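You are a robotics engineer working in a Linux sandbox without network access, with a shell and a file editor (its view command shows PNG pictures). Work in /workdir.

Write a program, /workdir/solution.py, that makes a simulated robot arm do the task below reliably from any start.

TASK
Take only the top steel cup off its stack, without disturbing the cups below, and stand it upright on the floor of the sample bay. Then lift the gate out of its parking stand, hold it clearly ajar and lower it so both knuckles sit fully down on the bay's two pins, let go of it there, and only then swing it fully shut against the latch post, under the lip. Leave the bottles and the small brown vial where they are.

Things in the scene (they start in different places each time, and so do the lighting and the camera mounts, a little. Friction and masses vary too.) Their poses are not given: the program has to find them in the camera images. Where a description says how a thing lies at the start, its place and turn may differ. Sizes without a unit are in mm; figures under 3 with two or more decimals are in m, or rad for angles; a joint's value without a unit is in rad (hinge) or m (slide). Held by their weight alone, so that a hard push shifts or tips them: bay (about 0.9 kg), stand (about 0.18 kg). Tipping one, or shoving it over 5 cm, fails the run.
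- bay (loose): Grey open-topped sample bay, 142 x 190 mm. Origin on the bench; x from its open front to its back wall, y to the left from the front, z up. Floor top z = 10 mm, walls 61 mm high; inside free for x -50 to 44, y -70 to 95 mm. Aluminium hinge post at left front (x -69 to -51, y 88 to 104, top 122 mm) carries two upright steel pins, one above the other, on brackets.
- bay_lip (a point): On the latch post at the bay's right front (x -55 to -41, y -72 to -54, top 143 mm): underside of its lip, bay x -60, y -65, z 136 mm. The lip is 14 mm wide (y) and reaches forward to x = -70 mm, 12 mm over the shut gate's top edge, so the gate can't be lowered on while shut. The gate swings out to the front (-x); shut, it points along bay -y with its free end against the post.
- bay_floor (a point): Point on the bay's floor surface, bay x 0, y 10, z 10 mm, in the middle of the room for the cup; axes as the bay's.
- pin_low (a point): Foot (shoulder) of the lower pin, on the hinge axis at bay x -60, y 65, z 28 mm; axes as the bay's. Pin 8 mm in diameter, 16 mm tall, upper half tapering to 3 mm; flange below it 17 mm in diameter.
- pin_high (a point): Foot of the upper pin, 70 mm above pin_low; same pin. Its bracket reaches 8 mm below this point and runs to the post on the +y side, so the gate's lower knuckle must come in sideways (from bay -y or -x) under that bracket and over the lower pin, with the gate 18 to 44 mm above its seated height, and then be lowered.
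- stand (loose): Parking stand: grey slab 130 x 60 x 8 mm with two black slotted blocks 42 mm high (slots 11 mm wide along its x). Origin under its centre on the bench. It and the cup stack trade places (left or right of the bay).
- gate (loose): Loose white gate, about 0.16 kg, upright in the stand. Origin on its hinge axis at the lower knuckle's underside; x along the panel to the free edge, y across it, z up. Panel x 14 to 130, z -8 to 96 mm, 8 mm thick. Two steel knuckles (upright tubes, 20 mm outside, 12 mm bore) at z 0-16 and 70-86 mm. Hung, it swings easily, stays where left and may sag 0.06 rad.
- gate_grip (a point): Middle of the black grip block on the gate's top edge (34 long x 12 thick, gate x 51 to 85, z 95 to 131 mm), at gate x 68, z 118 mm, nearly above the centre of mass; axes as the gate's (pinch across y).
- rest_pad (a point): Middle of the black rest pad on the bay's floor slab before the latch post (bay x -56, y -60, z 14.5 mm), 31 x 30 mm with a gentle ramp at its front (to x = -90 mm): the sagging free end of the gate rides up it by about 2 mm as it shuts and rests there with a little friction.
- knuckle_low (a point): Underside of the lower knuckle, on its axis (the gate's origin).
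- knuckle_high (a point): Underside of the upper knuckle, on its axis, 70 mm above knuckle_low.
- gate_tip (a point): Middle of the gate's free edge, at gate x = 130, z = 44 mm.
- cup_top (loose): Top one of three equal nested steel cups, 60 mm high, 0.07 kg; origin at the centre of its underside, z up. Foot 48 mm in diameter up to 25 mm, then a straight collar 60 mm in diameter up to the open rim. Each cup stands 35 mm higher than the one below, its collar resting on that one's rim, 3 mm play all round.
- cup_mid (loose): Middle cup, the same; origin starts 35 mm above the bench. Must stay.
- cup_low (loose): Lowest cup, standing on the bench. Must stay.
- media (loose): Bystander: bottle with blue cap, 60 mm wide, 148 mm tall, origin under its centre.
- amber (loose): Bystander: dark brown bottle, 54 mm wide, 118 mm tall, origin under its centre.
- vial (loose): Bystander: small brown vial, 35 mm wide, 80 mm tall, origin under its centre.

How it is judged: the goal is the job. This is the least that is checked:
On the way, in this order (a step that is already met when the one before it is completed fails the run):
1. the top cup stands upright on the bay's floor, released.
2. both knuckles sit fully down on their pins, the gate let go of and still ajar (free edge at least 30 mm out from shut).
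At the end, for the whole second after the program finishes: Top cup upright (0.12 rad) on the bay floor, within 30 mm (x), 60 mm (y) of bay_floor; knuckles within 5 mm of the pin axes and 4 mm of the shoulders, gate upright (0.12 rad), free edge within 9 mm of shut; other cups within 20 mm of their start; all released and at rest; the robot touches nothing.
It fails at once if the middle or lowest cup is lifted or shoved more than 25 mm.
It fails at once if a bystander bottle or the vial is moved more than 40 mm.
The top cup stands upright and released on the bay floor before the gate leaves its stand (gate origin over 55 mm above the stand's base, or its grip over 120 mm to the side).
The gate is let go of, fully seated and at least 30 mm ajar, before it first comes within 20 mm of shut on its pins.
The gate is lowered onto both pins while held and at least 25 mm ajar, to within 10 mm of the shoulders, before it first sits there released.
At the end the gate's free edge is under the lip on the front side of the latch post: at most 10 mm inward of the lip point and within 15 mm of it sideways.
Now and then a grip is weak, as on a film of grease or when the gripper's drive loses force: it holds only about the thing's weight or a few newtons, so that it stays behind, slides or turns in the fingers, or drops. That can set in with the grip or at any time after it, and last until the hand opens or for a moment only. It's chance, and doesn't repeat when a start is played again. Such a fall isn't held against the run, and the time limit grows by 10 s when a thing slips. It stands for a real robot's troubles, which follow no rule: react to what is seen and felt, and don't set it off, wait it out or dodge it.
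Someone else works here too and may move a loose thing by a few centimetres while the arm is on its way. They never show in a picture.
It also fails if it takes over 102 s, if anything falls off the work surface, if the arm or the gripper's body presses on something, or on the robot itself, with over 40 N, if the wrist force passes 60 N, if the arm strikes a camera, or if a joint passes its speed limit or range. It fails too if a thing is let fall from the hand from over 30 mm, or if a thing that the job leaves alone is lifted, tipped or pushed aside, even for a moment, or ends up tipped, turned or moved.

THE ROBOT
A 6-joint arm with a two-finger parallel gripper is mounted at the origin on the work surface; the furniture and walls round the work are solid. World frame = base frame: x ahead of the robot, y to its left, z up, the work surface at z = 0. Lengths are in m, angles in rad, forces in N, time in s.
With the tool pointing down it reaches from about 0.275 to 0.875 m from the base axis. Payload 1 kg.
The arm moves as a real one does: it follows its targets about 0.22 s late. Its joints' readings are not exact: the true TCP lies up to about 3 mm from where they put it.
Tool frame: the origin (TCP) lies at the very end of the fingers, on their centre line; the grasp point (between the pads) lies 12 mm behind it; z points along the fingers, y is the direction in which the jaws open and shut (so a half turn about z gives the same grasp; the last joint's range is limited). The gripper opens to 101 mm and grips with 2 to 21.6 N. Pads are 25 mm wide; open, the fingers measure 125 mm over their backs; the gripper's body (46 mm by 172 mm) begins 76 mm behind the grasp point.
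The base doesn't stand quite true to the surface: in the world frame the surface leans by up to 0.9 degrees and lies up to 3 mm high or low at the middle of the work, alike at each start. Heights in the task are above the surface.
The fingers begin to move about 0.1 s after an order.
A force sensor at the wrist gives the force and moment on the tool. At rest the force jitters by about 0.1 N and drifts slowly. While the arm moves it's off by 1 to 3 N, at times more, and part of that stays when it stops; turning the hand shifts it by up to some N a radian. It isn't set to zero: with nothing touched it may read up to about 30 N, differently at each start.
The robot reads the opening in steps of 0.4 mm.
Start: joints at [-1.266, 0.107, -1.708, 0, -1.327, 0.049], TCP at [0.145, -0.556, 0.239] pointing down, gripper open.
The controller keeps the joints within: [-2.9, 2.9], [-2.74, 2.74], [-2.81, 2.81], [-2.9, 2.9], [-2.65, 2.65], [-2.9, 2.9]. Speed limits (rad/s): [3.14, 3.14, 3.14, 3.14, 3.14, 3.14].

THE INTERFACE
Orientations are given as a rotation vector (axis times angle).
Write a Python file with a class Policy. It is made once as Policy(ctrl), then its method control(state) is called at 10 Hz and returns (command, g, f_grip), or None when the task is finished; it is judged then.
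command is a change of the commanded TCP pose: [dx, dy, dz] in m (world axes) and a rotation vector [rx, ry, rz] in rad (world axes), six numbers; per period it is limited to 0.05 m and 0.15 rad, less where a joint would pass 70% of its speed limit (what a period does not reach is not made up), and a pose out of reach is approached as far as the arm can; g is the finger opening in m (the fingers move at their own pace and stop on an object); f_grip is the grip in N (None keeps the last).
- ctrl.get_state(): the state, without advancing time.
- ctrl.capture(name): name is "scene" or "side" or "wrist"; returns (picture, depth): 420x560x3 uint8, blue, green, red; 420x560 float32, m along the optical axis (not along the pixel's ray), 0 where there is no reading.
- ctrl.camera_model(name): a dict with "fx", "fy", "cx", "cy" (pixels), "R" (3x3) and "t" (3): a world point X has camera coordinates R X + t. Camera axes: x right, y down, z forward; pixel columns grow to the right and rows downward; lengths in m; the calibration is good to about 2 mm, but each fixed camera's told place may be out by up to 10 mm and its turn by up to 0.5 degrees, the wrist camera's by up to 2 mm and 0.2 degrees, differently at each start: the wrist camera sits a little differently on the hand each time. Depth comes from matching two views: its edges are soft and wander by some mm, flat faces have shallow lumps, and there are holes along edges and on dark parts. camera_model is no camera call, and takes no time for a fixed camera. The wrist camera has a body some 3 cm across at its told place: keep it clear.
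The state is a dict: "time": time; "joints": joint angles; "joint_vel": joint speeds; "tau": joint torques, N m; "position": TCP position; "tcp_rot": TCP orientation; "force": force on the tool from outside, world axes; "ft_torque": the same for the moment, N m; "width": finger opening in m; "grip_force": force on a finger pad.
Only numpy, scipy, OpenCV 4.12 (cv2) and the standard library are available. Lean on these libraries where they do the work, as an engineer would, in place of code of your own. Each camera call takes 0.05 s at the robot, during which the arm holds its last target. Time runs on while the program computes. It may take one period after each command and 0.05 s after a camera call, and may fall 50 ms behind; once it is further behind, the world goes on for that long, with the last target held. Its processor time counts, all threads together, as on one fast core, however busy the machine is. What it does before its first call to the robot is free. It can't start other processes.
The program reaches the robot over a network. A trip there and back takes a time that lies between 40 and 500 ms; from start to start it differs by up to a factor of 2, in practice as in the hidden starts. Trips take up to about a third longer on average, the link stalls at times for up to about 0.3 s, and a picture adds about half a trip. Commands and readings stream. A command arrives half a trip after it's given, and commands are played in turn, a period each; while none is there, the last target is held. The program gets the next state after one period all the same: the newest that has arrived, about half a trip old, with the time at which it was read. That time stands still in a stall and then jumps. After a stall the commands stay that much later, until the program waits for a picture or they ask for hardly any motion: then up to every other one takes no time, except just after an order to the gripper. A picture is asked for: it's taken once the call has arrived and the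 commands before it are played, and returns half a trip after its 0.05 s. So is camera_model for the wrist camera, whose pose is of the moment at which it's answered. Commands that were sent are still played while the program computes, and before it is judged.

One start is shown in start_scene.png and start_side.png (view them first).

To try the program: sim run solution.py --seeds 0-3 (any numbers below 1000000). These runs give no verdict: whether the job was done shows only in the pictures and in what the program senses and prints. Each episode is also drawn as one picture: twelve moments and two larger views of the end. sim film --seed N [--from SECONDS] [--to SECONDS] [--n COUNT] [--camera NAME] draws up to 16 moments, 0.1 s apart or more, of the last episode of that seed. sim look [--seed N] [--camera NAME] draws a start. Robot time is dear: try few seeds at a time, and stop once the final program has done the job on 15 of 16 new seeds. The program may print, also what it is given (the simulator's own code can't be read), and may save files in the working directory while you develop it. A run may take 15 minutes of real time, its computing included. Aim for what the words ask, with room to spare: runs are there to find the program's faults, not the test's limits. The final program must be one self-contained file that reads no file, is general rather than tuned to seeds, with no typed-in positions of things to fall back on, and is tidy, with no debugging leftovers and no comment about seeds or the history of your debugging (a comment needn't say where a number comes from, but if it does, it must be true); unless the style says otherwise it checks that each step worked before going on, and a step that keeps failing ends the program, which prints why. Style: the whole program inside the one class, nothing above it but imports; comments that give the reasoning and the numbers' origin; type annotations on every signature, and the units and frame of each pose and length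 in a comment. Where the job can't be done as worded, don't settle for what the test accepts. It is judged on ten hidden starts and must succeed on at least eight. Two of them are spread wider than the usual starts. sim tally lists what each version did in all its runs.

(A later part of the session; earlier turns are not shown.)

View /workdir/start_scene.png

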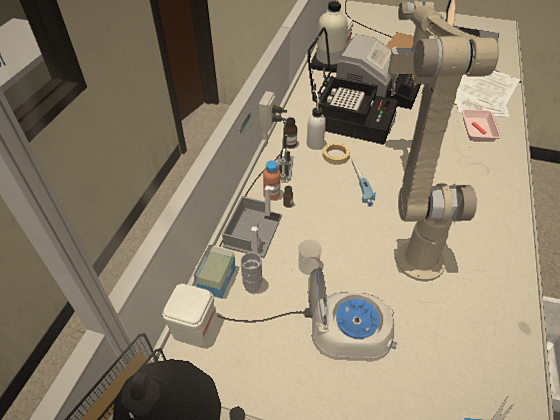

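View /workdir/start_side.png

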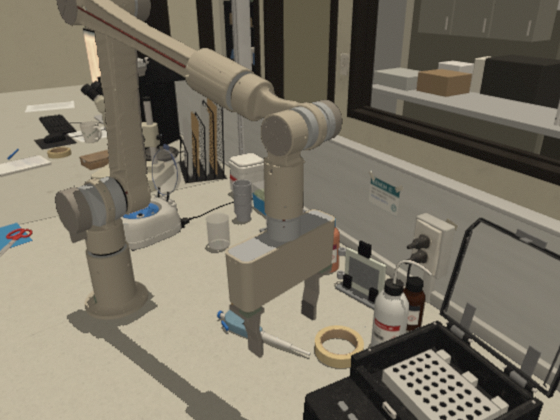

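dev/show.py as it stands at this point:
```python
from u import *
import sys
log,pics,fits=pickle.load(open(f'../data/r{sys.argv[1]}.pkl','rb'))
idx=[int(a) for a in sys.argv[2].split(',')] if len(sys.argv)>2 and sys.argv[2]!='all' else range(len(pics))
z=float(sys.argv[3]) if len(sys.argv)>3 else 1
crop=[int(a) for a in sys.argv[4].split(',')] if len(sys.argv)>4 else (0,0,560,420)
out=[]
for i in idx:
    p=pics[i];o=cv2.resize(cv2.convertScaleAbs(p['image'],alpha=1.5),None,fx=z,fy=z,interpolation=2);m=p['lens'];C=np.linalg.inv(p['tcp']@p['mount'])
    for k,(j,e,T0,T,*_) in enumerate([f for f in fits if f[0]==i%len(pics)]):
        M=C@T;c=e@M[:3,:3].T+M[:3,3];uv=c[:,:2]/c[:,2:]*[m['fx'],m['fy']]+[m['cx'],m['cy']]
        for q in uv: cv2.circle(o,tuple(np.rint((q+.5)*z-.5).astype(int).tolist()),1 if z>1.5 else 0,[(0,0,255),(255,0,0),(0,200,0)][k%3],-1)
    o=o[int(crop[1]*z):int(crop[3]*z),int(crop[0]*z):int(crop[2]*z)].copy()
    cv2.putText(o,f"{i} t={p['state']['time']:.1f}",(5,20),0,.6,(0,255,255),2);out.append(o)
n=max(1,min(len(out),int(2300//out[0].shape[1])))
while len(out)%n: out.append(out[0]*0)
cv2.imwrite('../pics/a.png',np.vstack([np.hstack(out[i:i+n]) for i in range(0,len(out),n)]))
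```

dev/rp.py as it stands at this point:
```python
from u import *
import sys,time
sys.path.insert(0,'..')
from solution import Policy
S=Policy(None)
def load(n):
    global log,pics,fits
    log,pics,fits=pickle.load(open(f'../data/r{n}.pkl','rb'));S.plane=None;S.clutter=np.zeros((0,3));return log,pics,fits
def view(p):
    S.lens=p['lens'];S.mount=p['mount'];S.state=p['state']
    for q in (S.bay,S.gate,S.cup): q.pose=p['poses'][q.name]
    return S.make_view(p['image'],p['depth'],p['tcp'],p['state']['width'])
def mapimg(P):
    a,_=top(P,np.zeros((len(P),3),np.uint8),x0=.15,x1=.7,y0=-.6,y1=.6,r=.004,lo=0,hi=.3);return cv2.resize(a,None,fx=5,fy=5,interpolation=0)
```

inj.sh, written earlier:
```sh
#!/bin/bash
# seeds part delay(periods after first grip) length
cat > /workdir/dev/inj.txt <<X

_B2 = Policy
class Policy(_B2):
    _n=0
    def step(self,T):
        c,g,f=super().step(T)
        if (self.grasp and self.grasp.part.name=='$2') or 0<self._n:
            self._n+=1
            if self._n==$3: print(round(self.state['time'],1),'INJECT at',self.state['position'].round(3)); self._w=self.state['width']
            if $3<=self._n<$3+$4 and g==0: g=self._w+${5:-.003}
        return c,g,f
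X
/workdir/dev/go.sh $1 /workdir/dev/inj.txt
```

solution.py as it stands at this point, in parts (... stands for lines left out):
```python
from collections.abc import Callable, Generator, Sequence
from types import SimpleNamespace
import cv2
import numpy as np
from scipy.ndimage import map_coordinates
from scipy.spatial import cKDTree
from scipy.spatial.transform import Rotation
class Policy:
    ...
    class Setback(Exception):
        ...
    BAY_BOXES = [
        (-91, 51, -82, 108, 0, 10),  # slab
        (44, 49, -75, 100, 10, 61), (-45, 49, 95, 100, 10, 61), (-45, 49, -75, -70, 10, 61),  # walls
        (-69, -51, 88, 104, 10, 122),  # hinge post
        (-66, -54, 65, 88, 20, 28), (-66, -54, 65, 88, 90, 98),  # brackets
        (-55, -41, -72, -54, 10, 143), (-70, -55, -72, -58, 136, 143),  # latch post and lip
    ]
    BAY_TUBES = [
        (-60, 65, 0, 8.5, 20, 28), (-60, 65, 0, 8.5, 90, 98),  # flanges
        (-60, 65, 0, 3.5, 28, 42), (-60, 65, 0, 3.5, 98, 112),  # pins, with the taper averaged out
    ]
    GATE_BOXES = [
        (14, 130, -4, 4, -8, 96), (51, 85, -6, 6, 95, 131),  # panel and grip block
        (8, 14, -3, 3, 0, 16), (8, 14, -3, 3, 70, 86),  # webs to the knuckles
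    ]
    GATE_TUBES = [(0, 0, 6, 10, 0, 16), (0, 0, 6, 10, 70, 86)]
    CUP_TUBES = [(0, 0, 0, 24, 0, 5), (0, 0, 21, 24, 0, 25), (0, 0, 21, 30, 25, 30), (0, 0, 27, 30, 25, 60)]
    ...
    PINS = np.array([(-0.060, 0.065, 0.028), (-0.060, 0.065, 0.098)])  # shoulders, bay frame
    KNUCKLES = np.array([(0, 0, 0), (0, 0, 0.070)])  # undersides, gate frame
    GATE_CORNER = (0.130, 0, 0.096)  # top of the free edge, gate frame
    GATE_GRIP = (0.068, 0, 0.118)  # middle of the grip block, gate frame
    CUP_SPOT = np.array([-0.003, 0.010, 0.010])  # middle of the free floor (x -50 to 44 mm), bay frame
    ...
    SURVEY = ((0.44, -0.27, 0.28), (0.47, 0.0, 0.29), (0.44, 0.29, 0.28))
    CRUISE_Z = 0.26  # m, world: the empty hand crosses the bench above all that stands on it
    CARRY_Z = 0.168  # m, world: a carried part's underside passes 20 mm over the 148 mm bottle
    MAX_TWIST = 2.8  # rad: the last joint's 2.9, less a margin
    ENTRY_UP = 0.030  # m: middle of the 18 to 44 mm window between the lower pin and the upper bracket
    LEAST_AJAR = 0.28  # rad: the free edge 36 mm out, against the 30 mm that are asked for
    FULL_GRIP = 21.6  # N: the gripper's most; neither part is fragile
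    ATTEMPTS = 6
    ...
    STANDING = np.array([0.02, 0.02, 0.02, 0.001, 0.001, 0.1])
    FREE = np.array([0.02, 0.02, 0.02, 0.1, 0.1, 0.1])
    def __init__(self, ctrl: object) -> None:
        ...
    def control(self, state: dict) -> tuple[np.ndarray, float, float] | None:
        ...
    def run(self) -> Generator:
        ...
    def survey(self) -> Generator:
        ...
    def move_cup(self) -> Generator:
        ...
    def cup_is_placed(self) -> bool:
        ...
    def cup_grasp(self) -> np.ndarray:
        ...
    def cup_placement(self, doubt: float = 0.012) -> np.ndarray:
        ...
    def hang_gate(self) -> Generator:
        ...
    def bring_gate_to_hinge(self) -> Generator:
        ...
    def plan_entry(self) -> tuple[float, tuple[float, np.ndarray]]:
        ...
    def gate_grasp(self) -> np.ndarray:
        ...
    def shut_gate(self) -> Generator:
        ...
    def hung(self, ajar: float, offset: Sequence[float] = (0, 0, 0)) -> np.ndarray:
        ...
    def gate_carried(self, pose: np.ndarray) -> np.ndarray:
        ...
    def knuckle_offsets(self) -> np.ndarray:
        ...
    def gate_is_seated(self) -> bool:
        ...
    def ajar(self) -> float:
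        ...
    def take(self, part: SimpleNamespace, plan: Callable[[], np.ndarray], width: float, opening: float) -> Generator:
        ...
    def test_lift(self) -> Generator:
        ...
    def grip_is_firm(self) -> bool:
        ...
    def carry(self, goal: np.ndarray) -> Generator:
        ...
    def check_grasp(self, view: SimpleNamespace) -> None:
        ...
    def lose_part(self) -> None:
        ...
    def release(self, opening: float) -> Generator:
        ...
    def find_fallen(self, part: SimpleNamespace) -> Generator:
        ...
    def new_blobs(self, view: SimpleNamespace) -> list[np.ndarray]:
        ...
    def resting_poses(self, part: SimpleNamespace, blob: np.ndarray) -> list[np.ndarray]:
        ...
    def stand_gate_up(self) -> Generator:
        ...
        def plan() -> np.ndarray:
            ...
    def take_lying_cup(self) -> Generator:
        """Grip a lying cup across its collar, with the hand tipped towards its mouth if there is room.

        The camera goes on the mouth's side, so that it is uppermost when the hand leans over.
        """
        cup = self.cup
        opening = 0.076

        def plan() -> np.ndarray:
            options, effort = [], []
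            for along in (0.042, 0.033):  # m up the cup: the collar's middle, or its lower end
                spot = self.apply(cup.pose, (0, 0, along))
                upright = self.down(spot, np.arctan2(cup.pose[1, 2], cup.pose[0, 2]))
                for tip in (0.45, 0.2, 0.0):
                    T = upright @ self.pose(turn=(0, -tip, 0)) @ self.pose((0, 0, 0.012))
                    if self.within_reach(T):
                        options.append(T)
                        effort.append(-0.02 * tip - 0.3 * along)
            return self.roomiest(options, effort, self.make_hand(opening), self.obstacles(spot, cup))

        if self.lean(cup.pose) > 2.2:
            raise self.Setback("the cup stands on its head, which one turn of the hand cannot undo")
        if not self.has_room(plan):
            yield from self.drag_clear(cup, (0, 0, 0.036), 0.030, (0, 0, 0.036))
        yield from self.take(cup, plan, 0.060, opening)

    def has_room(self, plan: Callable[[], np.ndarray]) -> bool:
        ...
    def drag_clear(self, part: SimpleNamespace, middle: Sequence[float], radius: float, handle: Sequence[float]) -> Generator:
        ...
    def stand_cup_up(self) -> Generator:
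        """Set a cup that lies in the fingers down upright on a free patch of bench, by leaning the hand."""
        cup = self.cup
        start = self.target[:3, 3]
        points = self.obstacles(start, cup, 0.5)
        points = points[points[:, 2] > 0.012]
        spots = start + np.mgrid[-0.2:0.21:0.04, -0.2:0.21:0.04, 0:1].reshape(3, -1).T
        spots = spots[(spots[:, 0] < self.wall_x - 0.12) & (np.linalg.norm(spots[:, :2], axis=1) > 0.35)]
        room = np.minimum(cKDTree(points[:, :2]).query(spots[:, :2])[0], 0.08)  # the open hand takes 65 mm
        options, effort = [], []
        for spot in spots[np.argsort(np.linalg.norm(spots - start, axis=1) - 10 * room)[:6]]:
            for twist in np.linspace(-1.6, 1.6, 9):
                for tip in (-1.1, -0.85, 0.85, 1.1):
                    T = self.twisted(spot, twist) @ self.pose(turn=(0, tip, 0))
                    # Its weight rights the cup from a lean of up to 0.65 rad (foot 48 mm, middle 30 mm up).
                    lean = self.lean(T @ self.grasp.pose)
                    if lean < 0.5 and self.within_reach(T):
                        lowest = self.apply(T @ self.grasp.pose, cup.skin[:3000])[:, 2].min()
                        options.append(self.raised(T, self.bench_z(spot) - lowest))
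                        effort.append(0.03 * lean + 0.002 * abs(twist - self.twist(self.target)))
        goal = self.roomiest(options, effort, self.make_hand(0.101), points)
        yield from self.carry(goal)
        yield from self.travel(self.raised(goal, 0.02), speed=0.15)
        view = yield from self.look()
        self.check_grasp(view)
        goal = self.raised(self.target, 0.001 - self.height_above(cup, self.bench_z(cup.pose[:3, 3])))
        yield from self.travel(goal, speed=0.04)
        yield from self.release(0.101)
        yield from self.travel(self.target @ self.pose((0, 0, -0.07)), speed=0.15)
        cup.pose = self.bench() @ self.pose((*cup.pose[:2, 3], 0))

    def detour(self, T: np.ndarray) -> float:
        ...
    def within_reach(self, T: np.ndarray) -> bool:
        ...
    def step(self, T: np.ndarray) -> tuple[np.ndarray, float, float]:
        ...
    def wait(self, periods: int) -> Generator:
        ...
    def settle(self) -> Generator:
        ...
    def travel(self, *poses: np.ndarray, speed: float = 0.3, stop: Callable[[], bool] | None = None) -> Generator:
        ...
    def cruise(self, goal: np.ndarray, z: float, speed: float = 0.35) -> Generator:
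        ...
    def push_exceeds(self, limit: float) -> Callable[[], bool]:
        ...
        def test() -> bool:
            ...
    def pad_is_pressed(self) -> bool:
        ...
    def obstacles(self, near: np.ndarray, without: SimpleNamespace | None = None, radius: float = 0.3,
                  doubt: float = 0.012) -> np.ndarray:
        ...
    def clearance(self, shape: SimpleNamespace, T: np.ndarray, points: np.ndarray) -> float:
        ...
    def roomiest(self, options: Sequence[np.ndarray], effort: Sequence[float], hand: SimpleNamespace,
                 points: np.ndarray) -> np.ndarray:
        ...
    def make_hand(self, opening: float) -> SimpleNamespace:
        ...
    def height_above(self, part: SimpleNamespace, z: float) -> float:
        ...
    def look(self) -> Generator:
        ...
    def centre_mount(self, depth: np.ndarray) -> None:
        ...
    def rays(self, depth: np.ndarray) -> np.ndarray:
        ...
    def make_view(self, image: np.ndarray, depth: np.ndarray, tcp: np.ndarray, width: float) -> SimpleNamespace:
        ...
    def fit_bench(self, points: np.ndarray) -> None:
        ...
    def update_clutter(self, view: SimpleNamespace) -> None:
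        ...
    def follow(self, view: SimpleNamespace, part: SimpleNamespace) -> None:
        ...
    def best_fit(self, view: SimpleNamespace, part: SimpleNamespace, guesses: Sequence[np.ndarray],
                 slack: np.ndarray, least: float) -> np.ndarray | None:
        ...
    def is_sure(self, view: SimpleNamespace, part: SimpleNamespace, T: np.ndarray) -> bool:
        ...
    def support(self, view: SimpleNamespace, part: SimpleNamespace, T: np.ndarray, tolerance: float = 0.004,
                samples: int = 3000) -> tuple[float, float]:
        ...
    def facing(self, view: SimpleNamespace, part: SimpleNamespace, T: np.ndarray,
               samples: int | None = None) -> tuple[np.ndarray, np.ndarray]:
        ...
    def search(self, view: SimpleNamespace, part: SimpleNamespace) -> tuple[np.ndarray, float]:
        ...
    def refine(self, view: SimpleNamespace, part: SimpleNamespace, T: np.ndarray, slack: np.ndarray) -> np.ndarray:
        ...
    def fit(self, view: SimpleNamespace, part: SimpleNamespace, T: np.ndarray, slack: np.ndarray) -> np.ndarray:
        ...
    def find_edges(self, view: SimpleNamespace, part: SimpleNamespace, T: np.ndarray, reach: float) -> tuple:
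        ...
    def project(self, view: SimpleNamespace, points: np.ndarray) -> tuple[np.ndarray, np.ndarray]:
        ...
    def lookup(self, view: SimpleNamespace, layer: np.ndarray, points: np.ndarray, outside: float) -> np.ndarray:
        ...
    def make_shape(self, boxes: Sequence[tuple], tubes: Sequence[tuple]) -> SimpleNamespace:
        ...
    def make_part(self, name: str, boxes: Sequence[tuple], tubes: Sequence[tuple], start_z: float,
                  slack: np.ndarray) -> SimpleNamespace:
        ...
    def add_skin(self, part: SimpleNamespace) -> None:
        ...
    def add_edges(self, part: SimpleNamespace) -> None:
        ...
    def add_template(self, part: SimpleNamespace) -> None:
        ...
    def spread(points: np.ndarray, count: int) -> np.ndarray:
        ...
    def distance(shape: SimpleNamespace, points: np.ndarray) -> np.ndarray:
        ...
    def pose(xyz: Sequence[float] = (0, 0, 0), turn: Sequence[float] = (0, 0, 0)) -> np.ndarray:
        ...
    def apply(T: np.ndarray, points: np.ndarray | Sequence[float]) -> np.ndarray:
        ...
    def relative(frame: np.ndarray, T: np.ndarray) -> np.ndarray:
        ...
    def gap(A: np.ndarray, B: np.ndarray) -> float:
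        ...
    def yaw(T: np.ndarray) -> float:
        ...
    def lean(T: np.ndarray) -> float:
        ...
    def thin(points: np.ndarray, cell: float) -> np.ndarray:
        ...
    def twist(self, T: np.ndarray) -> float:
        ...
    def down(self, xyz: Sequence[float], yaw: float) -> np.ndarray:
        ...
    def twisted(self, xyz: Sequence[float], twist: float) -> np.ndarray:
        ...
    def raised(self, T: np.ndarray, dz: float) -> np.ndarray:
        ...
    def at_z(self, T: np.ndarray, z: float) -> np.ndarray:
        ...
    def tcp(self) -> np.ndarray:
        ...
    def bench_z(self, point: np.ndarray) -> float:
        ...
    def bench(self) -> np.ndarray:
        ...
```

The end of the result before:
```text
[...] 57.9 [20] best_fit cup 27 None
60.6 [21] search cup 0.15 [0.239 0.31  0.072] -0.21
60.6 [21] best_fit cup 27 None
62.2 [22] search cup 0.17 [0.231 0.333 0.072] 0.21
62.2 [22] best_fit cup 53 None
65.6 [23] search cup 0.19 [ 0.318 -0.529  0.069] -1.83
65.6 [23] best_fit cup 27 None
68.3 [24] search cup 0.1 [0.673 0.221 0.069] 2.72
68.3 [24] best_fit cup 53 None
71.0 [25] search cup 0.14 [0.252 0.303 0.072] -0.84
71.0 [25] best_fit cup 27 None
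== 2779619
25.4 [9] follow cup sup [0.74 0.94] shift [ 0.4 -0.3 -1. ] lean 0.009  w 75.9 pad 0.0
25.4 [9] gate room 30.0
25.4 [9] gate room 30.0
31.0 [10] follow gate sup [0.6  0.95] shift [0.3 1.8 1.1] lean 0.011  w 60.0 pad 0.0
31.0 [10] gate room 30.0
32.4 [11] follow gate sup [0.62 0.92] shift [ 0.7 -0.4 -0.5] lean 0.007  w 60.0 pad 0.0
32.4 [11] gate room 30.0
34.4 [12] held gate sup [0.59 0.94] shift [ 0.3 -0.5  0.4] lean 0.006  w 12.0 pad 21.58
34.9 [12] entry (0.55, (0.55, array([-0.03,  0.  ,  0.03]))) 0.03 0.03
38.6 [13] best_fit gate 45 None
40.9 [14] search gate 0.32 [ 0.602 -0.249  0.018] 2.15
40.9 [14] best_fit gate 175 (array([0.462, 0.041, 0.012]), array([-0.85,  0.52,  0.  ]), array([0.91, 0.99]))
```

```bash
cd /workdir; python3 - <<'E'
s=open('solution.py').read()
def rep(a,b):
    global s
    assert s.count(a)==1,(s.count(a),a)
    s=s.replace(a,b)
rep('''        """Grip a lying cup across its collar, with the hand tipped towards its mouth if there is room.

        The camera goes on the mouth's side, so that it is uppermost when the hand leans over.
        """
''','''        """Grip a lying cup across its collar, with the hand tipped towards its mouth if there is room."""
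''')
rep('''                    T = upright @ self.pose(turn=(0, -tip, 0)) @ self.pose((0, 0, 0.012))
                    if self.within_reach(T):
                        options.append(T)
                        effort.append(-0.02 * tip - 0.3 * along)
''','''                    for flip in (0, np.pi):  # on the mouth's side, the camera is uppermost when the hand leans over
                        T = upright @ self.pose(turn=(0, -tip, 0)) @ self.pose((0, 0, 0.012), (0, 0, flip))
                        if self.within_reach(T):
                            options.append(T)
                            effort.append(self.detour(T) + 0.01 * flip - 0.02 * tip - 0.3 * along)
''')
rep('''        spots = start + np.mgrid[-0.2:0.21:0.04, -0.2:0.21:0.04, 0:1].reshape(3, -1).T
        spots = spots[(spots[:, 0] < self.wall_x - 0.12) & (np.linalg.norm(spots[:, :2], axis=1) > 0.35)]
''','''        spots = np.mgrid[0.3:self.wall_x - 0.1:0.03, -0.3:0.31:0.03, 0:1].reshape(3, -1).T  # m, world
        spots = spots[np.linalg.norm(spots, axis=1) > 0.33]
''')
rep('''        points = self.obstacles(start, cup, 0.5)
''','''        points = self.obstacles(start, cup, 1.0)
''')
rep('''np.argsort(np.linalg.norm(spots - start, axis=1) - 10 * room)[:6]]:
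            for twist in np.linspace(-1.6, 1.6, 9):''','''np.argsort(np.linalg.norm(spots - start, axis=1) - 20 * room)[:12]]:
            for twist in np.linspace(-1.6, 1.6, 9):''')
open('solution.py','w').write(s)
E
dev/inj.sh 14,18 cup 32 4
```

```text
seed 14: ran (45.6 s, 2.73 s of it while the program computed)
  peaks (forces smoothed over 0.04 s; joint_speed as a share of its limit): {'wrist_N': 8.76, 'joint_speed': 0.37}
  printed:
    16.7 INJECT at [0.453 0.246 0.205]
    17.7 s, move_cup: the cup slipped out of the hand
    27.0 s, move_cup: the cup lay too close to other things, and was dragged clear
    34.3 s, move_cup: the cup lay too close to other things, and was dragged clear
    41.6 s, move_cup: the cup lay too close to other things, and was dragged clear
    43.5 s, move_cup: the cup is hemmed in on all sides
    43.5 s, move_cup: the cup is hemmed in on all sides
    Giving up: move_cup failed 6 times, for the reasons above.
    end: cup [-154.3  116.9   22.6] knuckles [[28.1, -289.6, -14.3], [28.8, -288.9, -14.3]] out -28.3 bay [0.511 0.015] -0.14
    log 2835421
seed 18: ran (75.85 s, 3.62 s of it while the program computed)
  peaks (forces smoothed over 0.04 s; joint_speed as a share of its limit): {'wrist_N': 3.3, 'joint_speed': 0.44}; upsets: ['bay was moved 35 mm at 17.6 s']
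  printed:
    16.5 INJECT at [0.431 0.179 0.205]
    17.3 s, move_cup: the cup slipped out of the hand
    Done: the cup is in the bay and the gate is hung and shut.
    end: cup [-1.8 10.8  9.2] knuckles [[0.3, 1.4, -0.5], [-0.6, -1.3, -0.6]] out 2.5 bay [ 0.476 -0.013] -0.04
    log 2837567
seed 14 drawn, picture: /workdir/pics/film_38_14.png
seed 18 drawn, picture: /workdir/pics/film_38_18.png
2 run
```

View /workdir/pics/film_38_14.png

```bash
cd /workdir/dev; tail -32 ../data/r2835421.txt; python3 show.py 2835421 6,7,8,9,10 1
```

View /workdir/pics/a.png

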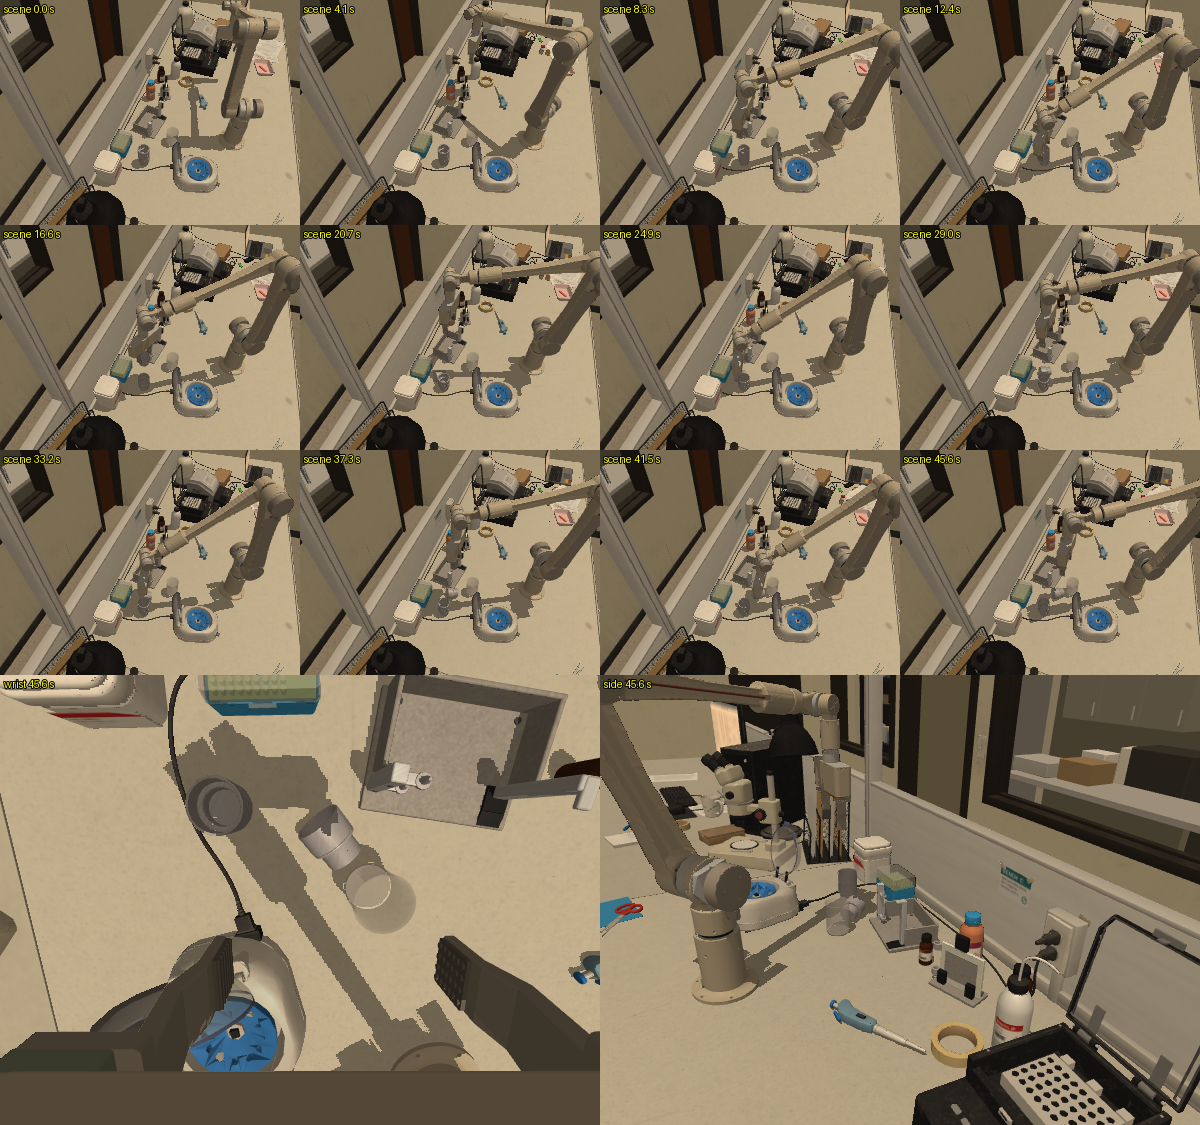

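```text
4.1 [0] search bay 0.4 [ 0.503  0.011 -0.001] -0.16
4.1 [0] search gate 0.81 [ 0.45  -0.202  0.015] -1.2
4.1 [0] search cup 0.19 [ 0.322 -0.529  0.069] -1.83
6.4 [1] search bay 0.77 [ 0.506  0.015 -0.   ] -0.16
6.4 [1] search gate 0.54 [ 0.458 -0.197  0.016] -1.2
6.4 [1] search cup 0.28 [0.435 0.293 0.071] 0.63
8.8 [2] search bay 0.12 [0.653 0.514 0.001] -0.05
8.8 [2] search gate 0.38 [0.648 0.448 0.017] -2.41
8.8 [2] search cup 0.92 [0.44  0.297 0.071] -2.93
8.8 [2] room 30.0 twist -0.6 wall 0.6524
8.8 [2] room 30.0 twist -0.6 wall 0.6524
10.7 [3] follow cup sup [0.81 0.97] shift [ 0.2 -0.   0.1] lean 0.009  w 100.6 pad 0.0
10.7 [3] room 30.0 twist -0.6 wall 0.6524
12.3 [4] follow cup sup [0.79 0.98] shift [0.  0.4 0.1] lean 0.011  w 100.6 pad 0.0
12.3 [4] room 30.0 twist -0.6 wall 0.6524
14.4 [5] held cup sup [0.78 0.98] shift [ 0.2 -0.   0.4] lean 0.01  w 59.6 pad 21.6
14.8 [5] room 12.9 twist -2.8 wall 0.6524
21.4 [6] follow bay sup [0.84 1.  ] shift [ 2.3 -0.2 -0.1] lean 0.007  w 100.6 pad 0.0
21.4 [6] search cup 0.12 [0.228 0.259 0.072] 0.47
21.4 [6] best_fit cup 26 (array([0.452, 0.231, 0.024]), array([0.72, 0.66, 0.19]), array([0.39, 0.96]))
21.4 [6] room 10.8 twist -0.3 wall 0.6524
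29.3 [7] follow bay sup [0.8 1. ] shift [2.  0.5 0.3] lean 0.006  w 100.6 pad 0.0
29.3 [7] search cup 0.17 [0.253 0.316 0.072] -1.1
29.3 [7] best_fit cup 26 (array([0.435, 0.199, 0.023]), array([0.76, 0.61, 0.22]), array([0.39, 0.96]))
29.3 [7] room 14.6 twist -0.3 wall 0.6524
36.4 [8] follow bay sup [0.83 0.99] shift [-0.4  0.7  0.3] lean 0.006  w 100.6 pad 0.0
36.4 [8] search cup 0.06 [0.267 0.3   0.072] -1.83
36.4 [8] best_fit cup 26 (array([0.404, 0.165, 0.024]), array([0.82, 0.54, 0.2 ]), array([0.37, 0.97]))
36.4 [8] room 14.7 twist -0.3 wall 0.6524
43.5 [9] search cup 0.14 [0.56  0.378 0.071] 3.04
43.5 [9] best_fit cup 26 None
43.5 [9] best_fit cup 26 (array([0.375, 0.153, 0.024]), array([0.75, 0.62, 0.21]), array([0.37, 0.94]))
Traceback (most recent call last):
  File "/workdir/dev/show.py", line 9, in <module>
    p=pics[i];o=cv2.resize(cv2.convertScaleAbs(p['image'],alpha=1.5),None,fx=z,fy=z,interpolation=2);m=p['lens'];C=np.linalg.inv(p['tcp']@p['mount'])
      ~~~~^^^
IndexError: list index out of range
```

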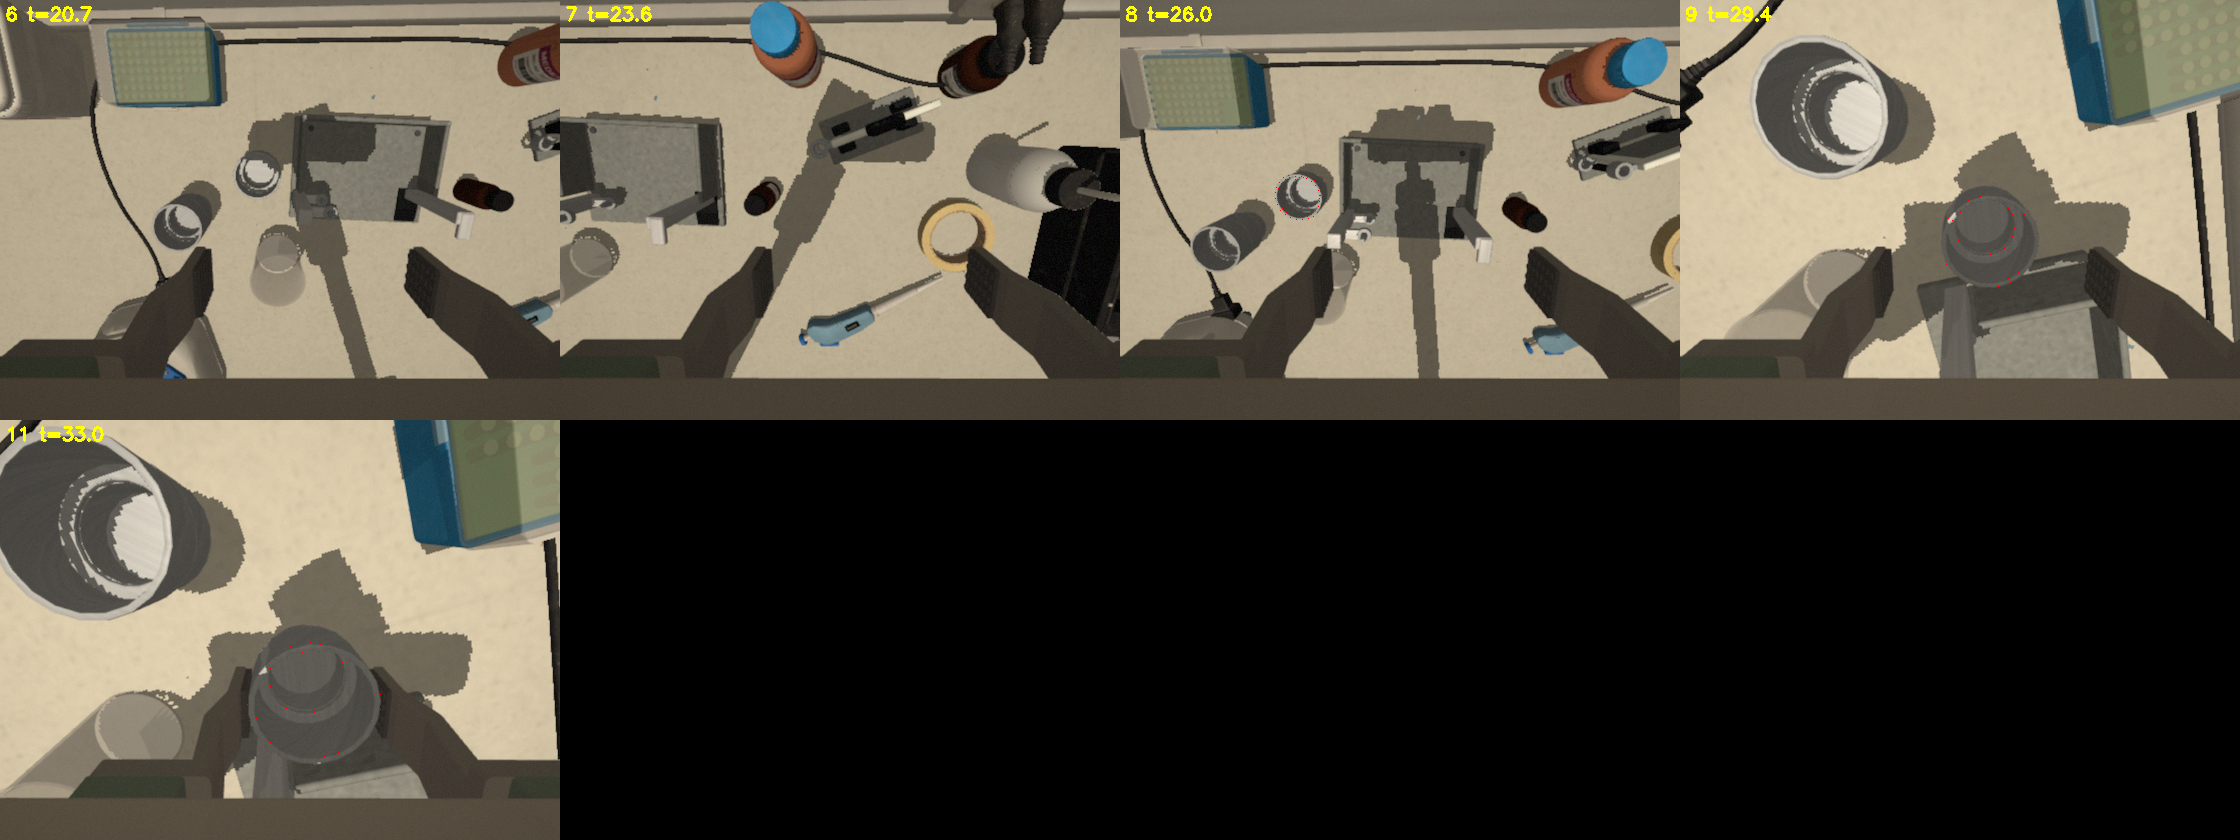

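```bash
cd /workdir/dev; cat > b2.py <<'E'
from rp import *
log,pics,fits=load(2835421)
from types import SimpleNamespace
S.wall_x=.6524
old=S.roomiest
def rm(options,effort,hand,points):
    for T in options:
        l=S.apply(np.linalg.inv(T),points); d=S.distance(hand,l); k=np.argsort(d)[:3]
        print(round(S.twist(T),2),round(np.pi-S.lean(T),2),round(S.clearance(hand,T,points),4),points[k].round(3).tolist(),l[k[2]].round(3))
    raise S.Setback('x')
S.roomiest=rm
S.drag_clear=lambda *a:iter([0])
ims=[]
for i,p in enumerate(pics):
    v=view(p)
    S.grasp=None
    if i in (5,): S.grasp=SimpleNamespace(part=S.cup,width=.06,opening=.1,pose=S.relative(p['tcp'],S.raised(S.cup.pose,.015)))
    S.update_clutter(v)
    if i>=6:
        S.cup.pose=[f for f in fits if f[0]==i and f[4]=='cup'][-1][3]
        S.target=p['tcp']; print('---',i)
        next(S.take_lying_cup())
        ims.append(mapimg(S.clutter)[:, 150:900])
cv2.imwrite('../pics/a.png',np.vstack([np.hstack(ims[:2]),np.hstack(ims[2:])]))
E
python3 b2.py
```

View /workdir/pics/a.png

```text
--- 6
0.25 0.2 -0.0058 [[0.447, 0.32, 0.102], [0.45, 0.323, 0.092], [0.46, 0.302, 0.086]] [ 0.001 -0.046 -0.067]
0.25 0.0 -0.005 [[0.457, 0.279, 0.095], [0.462, 0.283, 0.093], [0.457, 0.277, 0.093]] [-0.006 -0.03  -0.073]
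0.25 0.2 -0.0069 [[0.461, 0.291, 0.093], [0.462, 0.283, 0.093], [0.462, 0.281, 0.092]] [-0.003 -0.03  -0.075]
0.25 0.0 -0.0071 [[0.457, 0.279, 0.095], [0.45, 0.273, 0.094], [0.449, 0.272, 0.093]] [-0.006 -0.032 -0.075]
--- 7
0.23 0.45 -0.0097 [[0.46, 0.279, 0.093], [0.462, 0.283, 0.093], [0.457, 0.277, 0.093]] [-0.003 -0.047 -0.078]
0.23 0.2 -0.0076 [[0.446, 0.271, 0.099], [0.451, 0.272, 0.094], [0.45, 0.273, 0.094]] [ 0.005 -0.048 -0.076]
0.23 0.0 -0.0051 [[0.436, 0.269, 0.094], [0.431, 0.27, 0.094], [0.437, 0.267, 0.093]] [ 0.004 -0.052 -0.073]
0.23 0.45 -0.0103 [[0.451, 0.272, 0.094], [0.453, 0.273, 0.091], [0.45, 0.273, 0.094]] [-0.004 -0.048 -0.08 ]
0.23 0.2 -0.0083 [[0.436, 0.269, 0.094], [0.441, 0.269, 0.093], [0.437, 0.267, 0.093]] [-0.    -0.052 -0.076]
0.23 0.0 -0.0034 [[0.426, 0.271, 0.093], [0.431, 0.27, 0.094], [0.429, 0.271, 0.09]] [ 0.009 -0.06  -0.071]
--- 8
0.18 0.45 -0.0019 [[0.446, 0.271, 0.099], [0.432, 0.271, 0.093], [0.427, 0.27, 0.081]] [ 0.011 -0.074 -0.072]
0.18 0.2 -0.0002 [[0.475, 0.125, 0.113], [0.473, 0.126, 0.12], [0.47, 0.127, 0.115]] [-0.023  0.069 -0.091]
0.18 0.0 -0.0137 [[0.471, 0.125, 0.123], [0.473, 0.125, 0.123], [0.471, 0.127, 0.122]] [-0.007  0.069 -0.102]
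0.18 0.45 -0.0014 [[0.437, 0.267, 0.093], [0.436, 0.27, 0.093], [0.432, 0.271, 0.093]] [ 0.017 -0.072 -0.089]
0.18 0.2 -0.007 [[0.473, 0.126, 0.12], [0.473, 0.125, 0.123], [0.471, 0.127, 0.122]] [-0.016  0.069 -0.102]
0.18 0.0 -0.0156 [[0.467, 0.125, 0.123], [0.461, 0.124, 0.123], [0.471, 0.127, 0.122]] [ 0.002  0.069 -0.104]
--- 9
0.28 0.45 -0.0007 [[0.472, 0.127, 0.112], [0.47, 0.127, 0.114], [0.475, 0.125, 0.113]] [-0.018  0.085 -0.092]
0.28 0.2 -0.0101 [[0.461, 0.128, 0.12], [0.461, 0.127, 0.122], [0.464, 0.128, 0.119]] [-0.006  0.076 -0.098]
0.27 0.0 -0.0097 [[0.461, 0.128, 0.12], [0.461, 0.127, 0.122], [0.458, 0.122, 0.121]] [ 0.003  0.076 -0.1  ]
0.28 0.45 -0.0053 [[0.47, 0.127, 0.114], [0.466, 0.128, 0.111], [0.466, 0.127, 0.116]] [-0.018  0.077 -0.098]
0.28 0.2 -0.0109 [[0.461, 0.128, 0.12], [0.46, 0.129, 0.117], [0.461, 0.127, 0.122]] [-0.001  0.075 -0.105]
0.28 0.0 -0.0064 [[0.458, 0.122, 0.121], [0.461, 0.121, 0.123], [0.461, 0.125, 0.123]] [ 0.017  0.076 -0.104]
```

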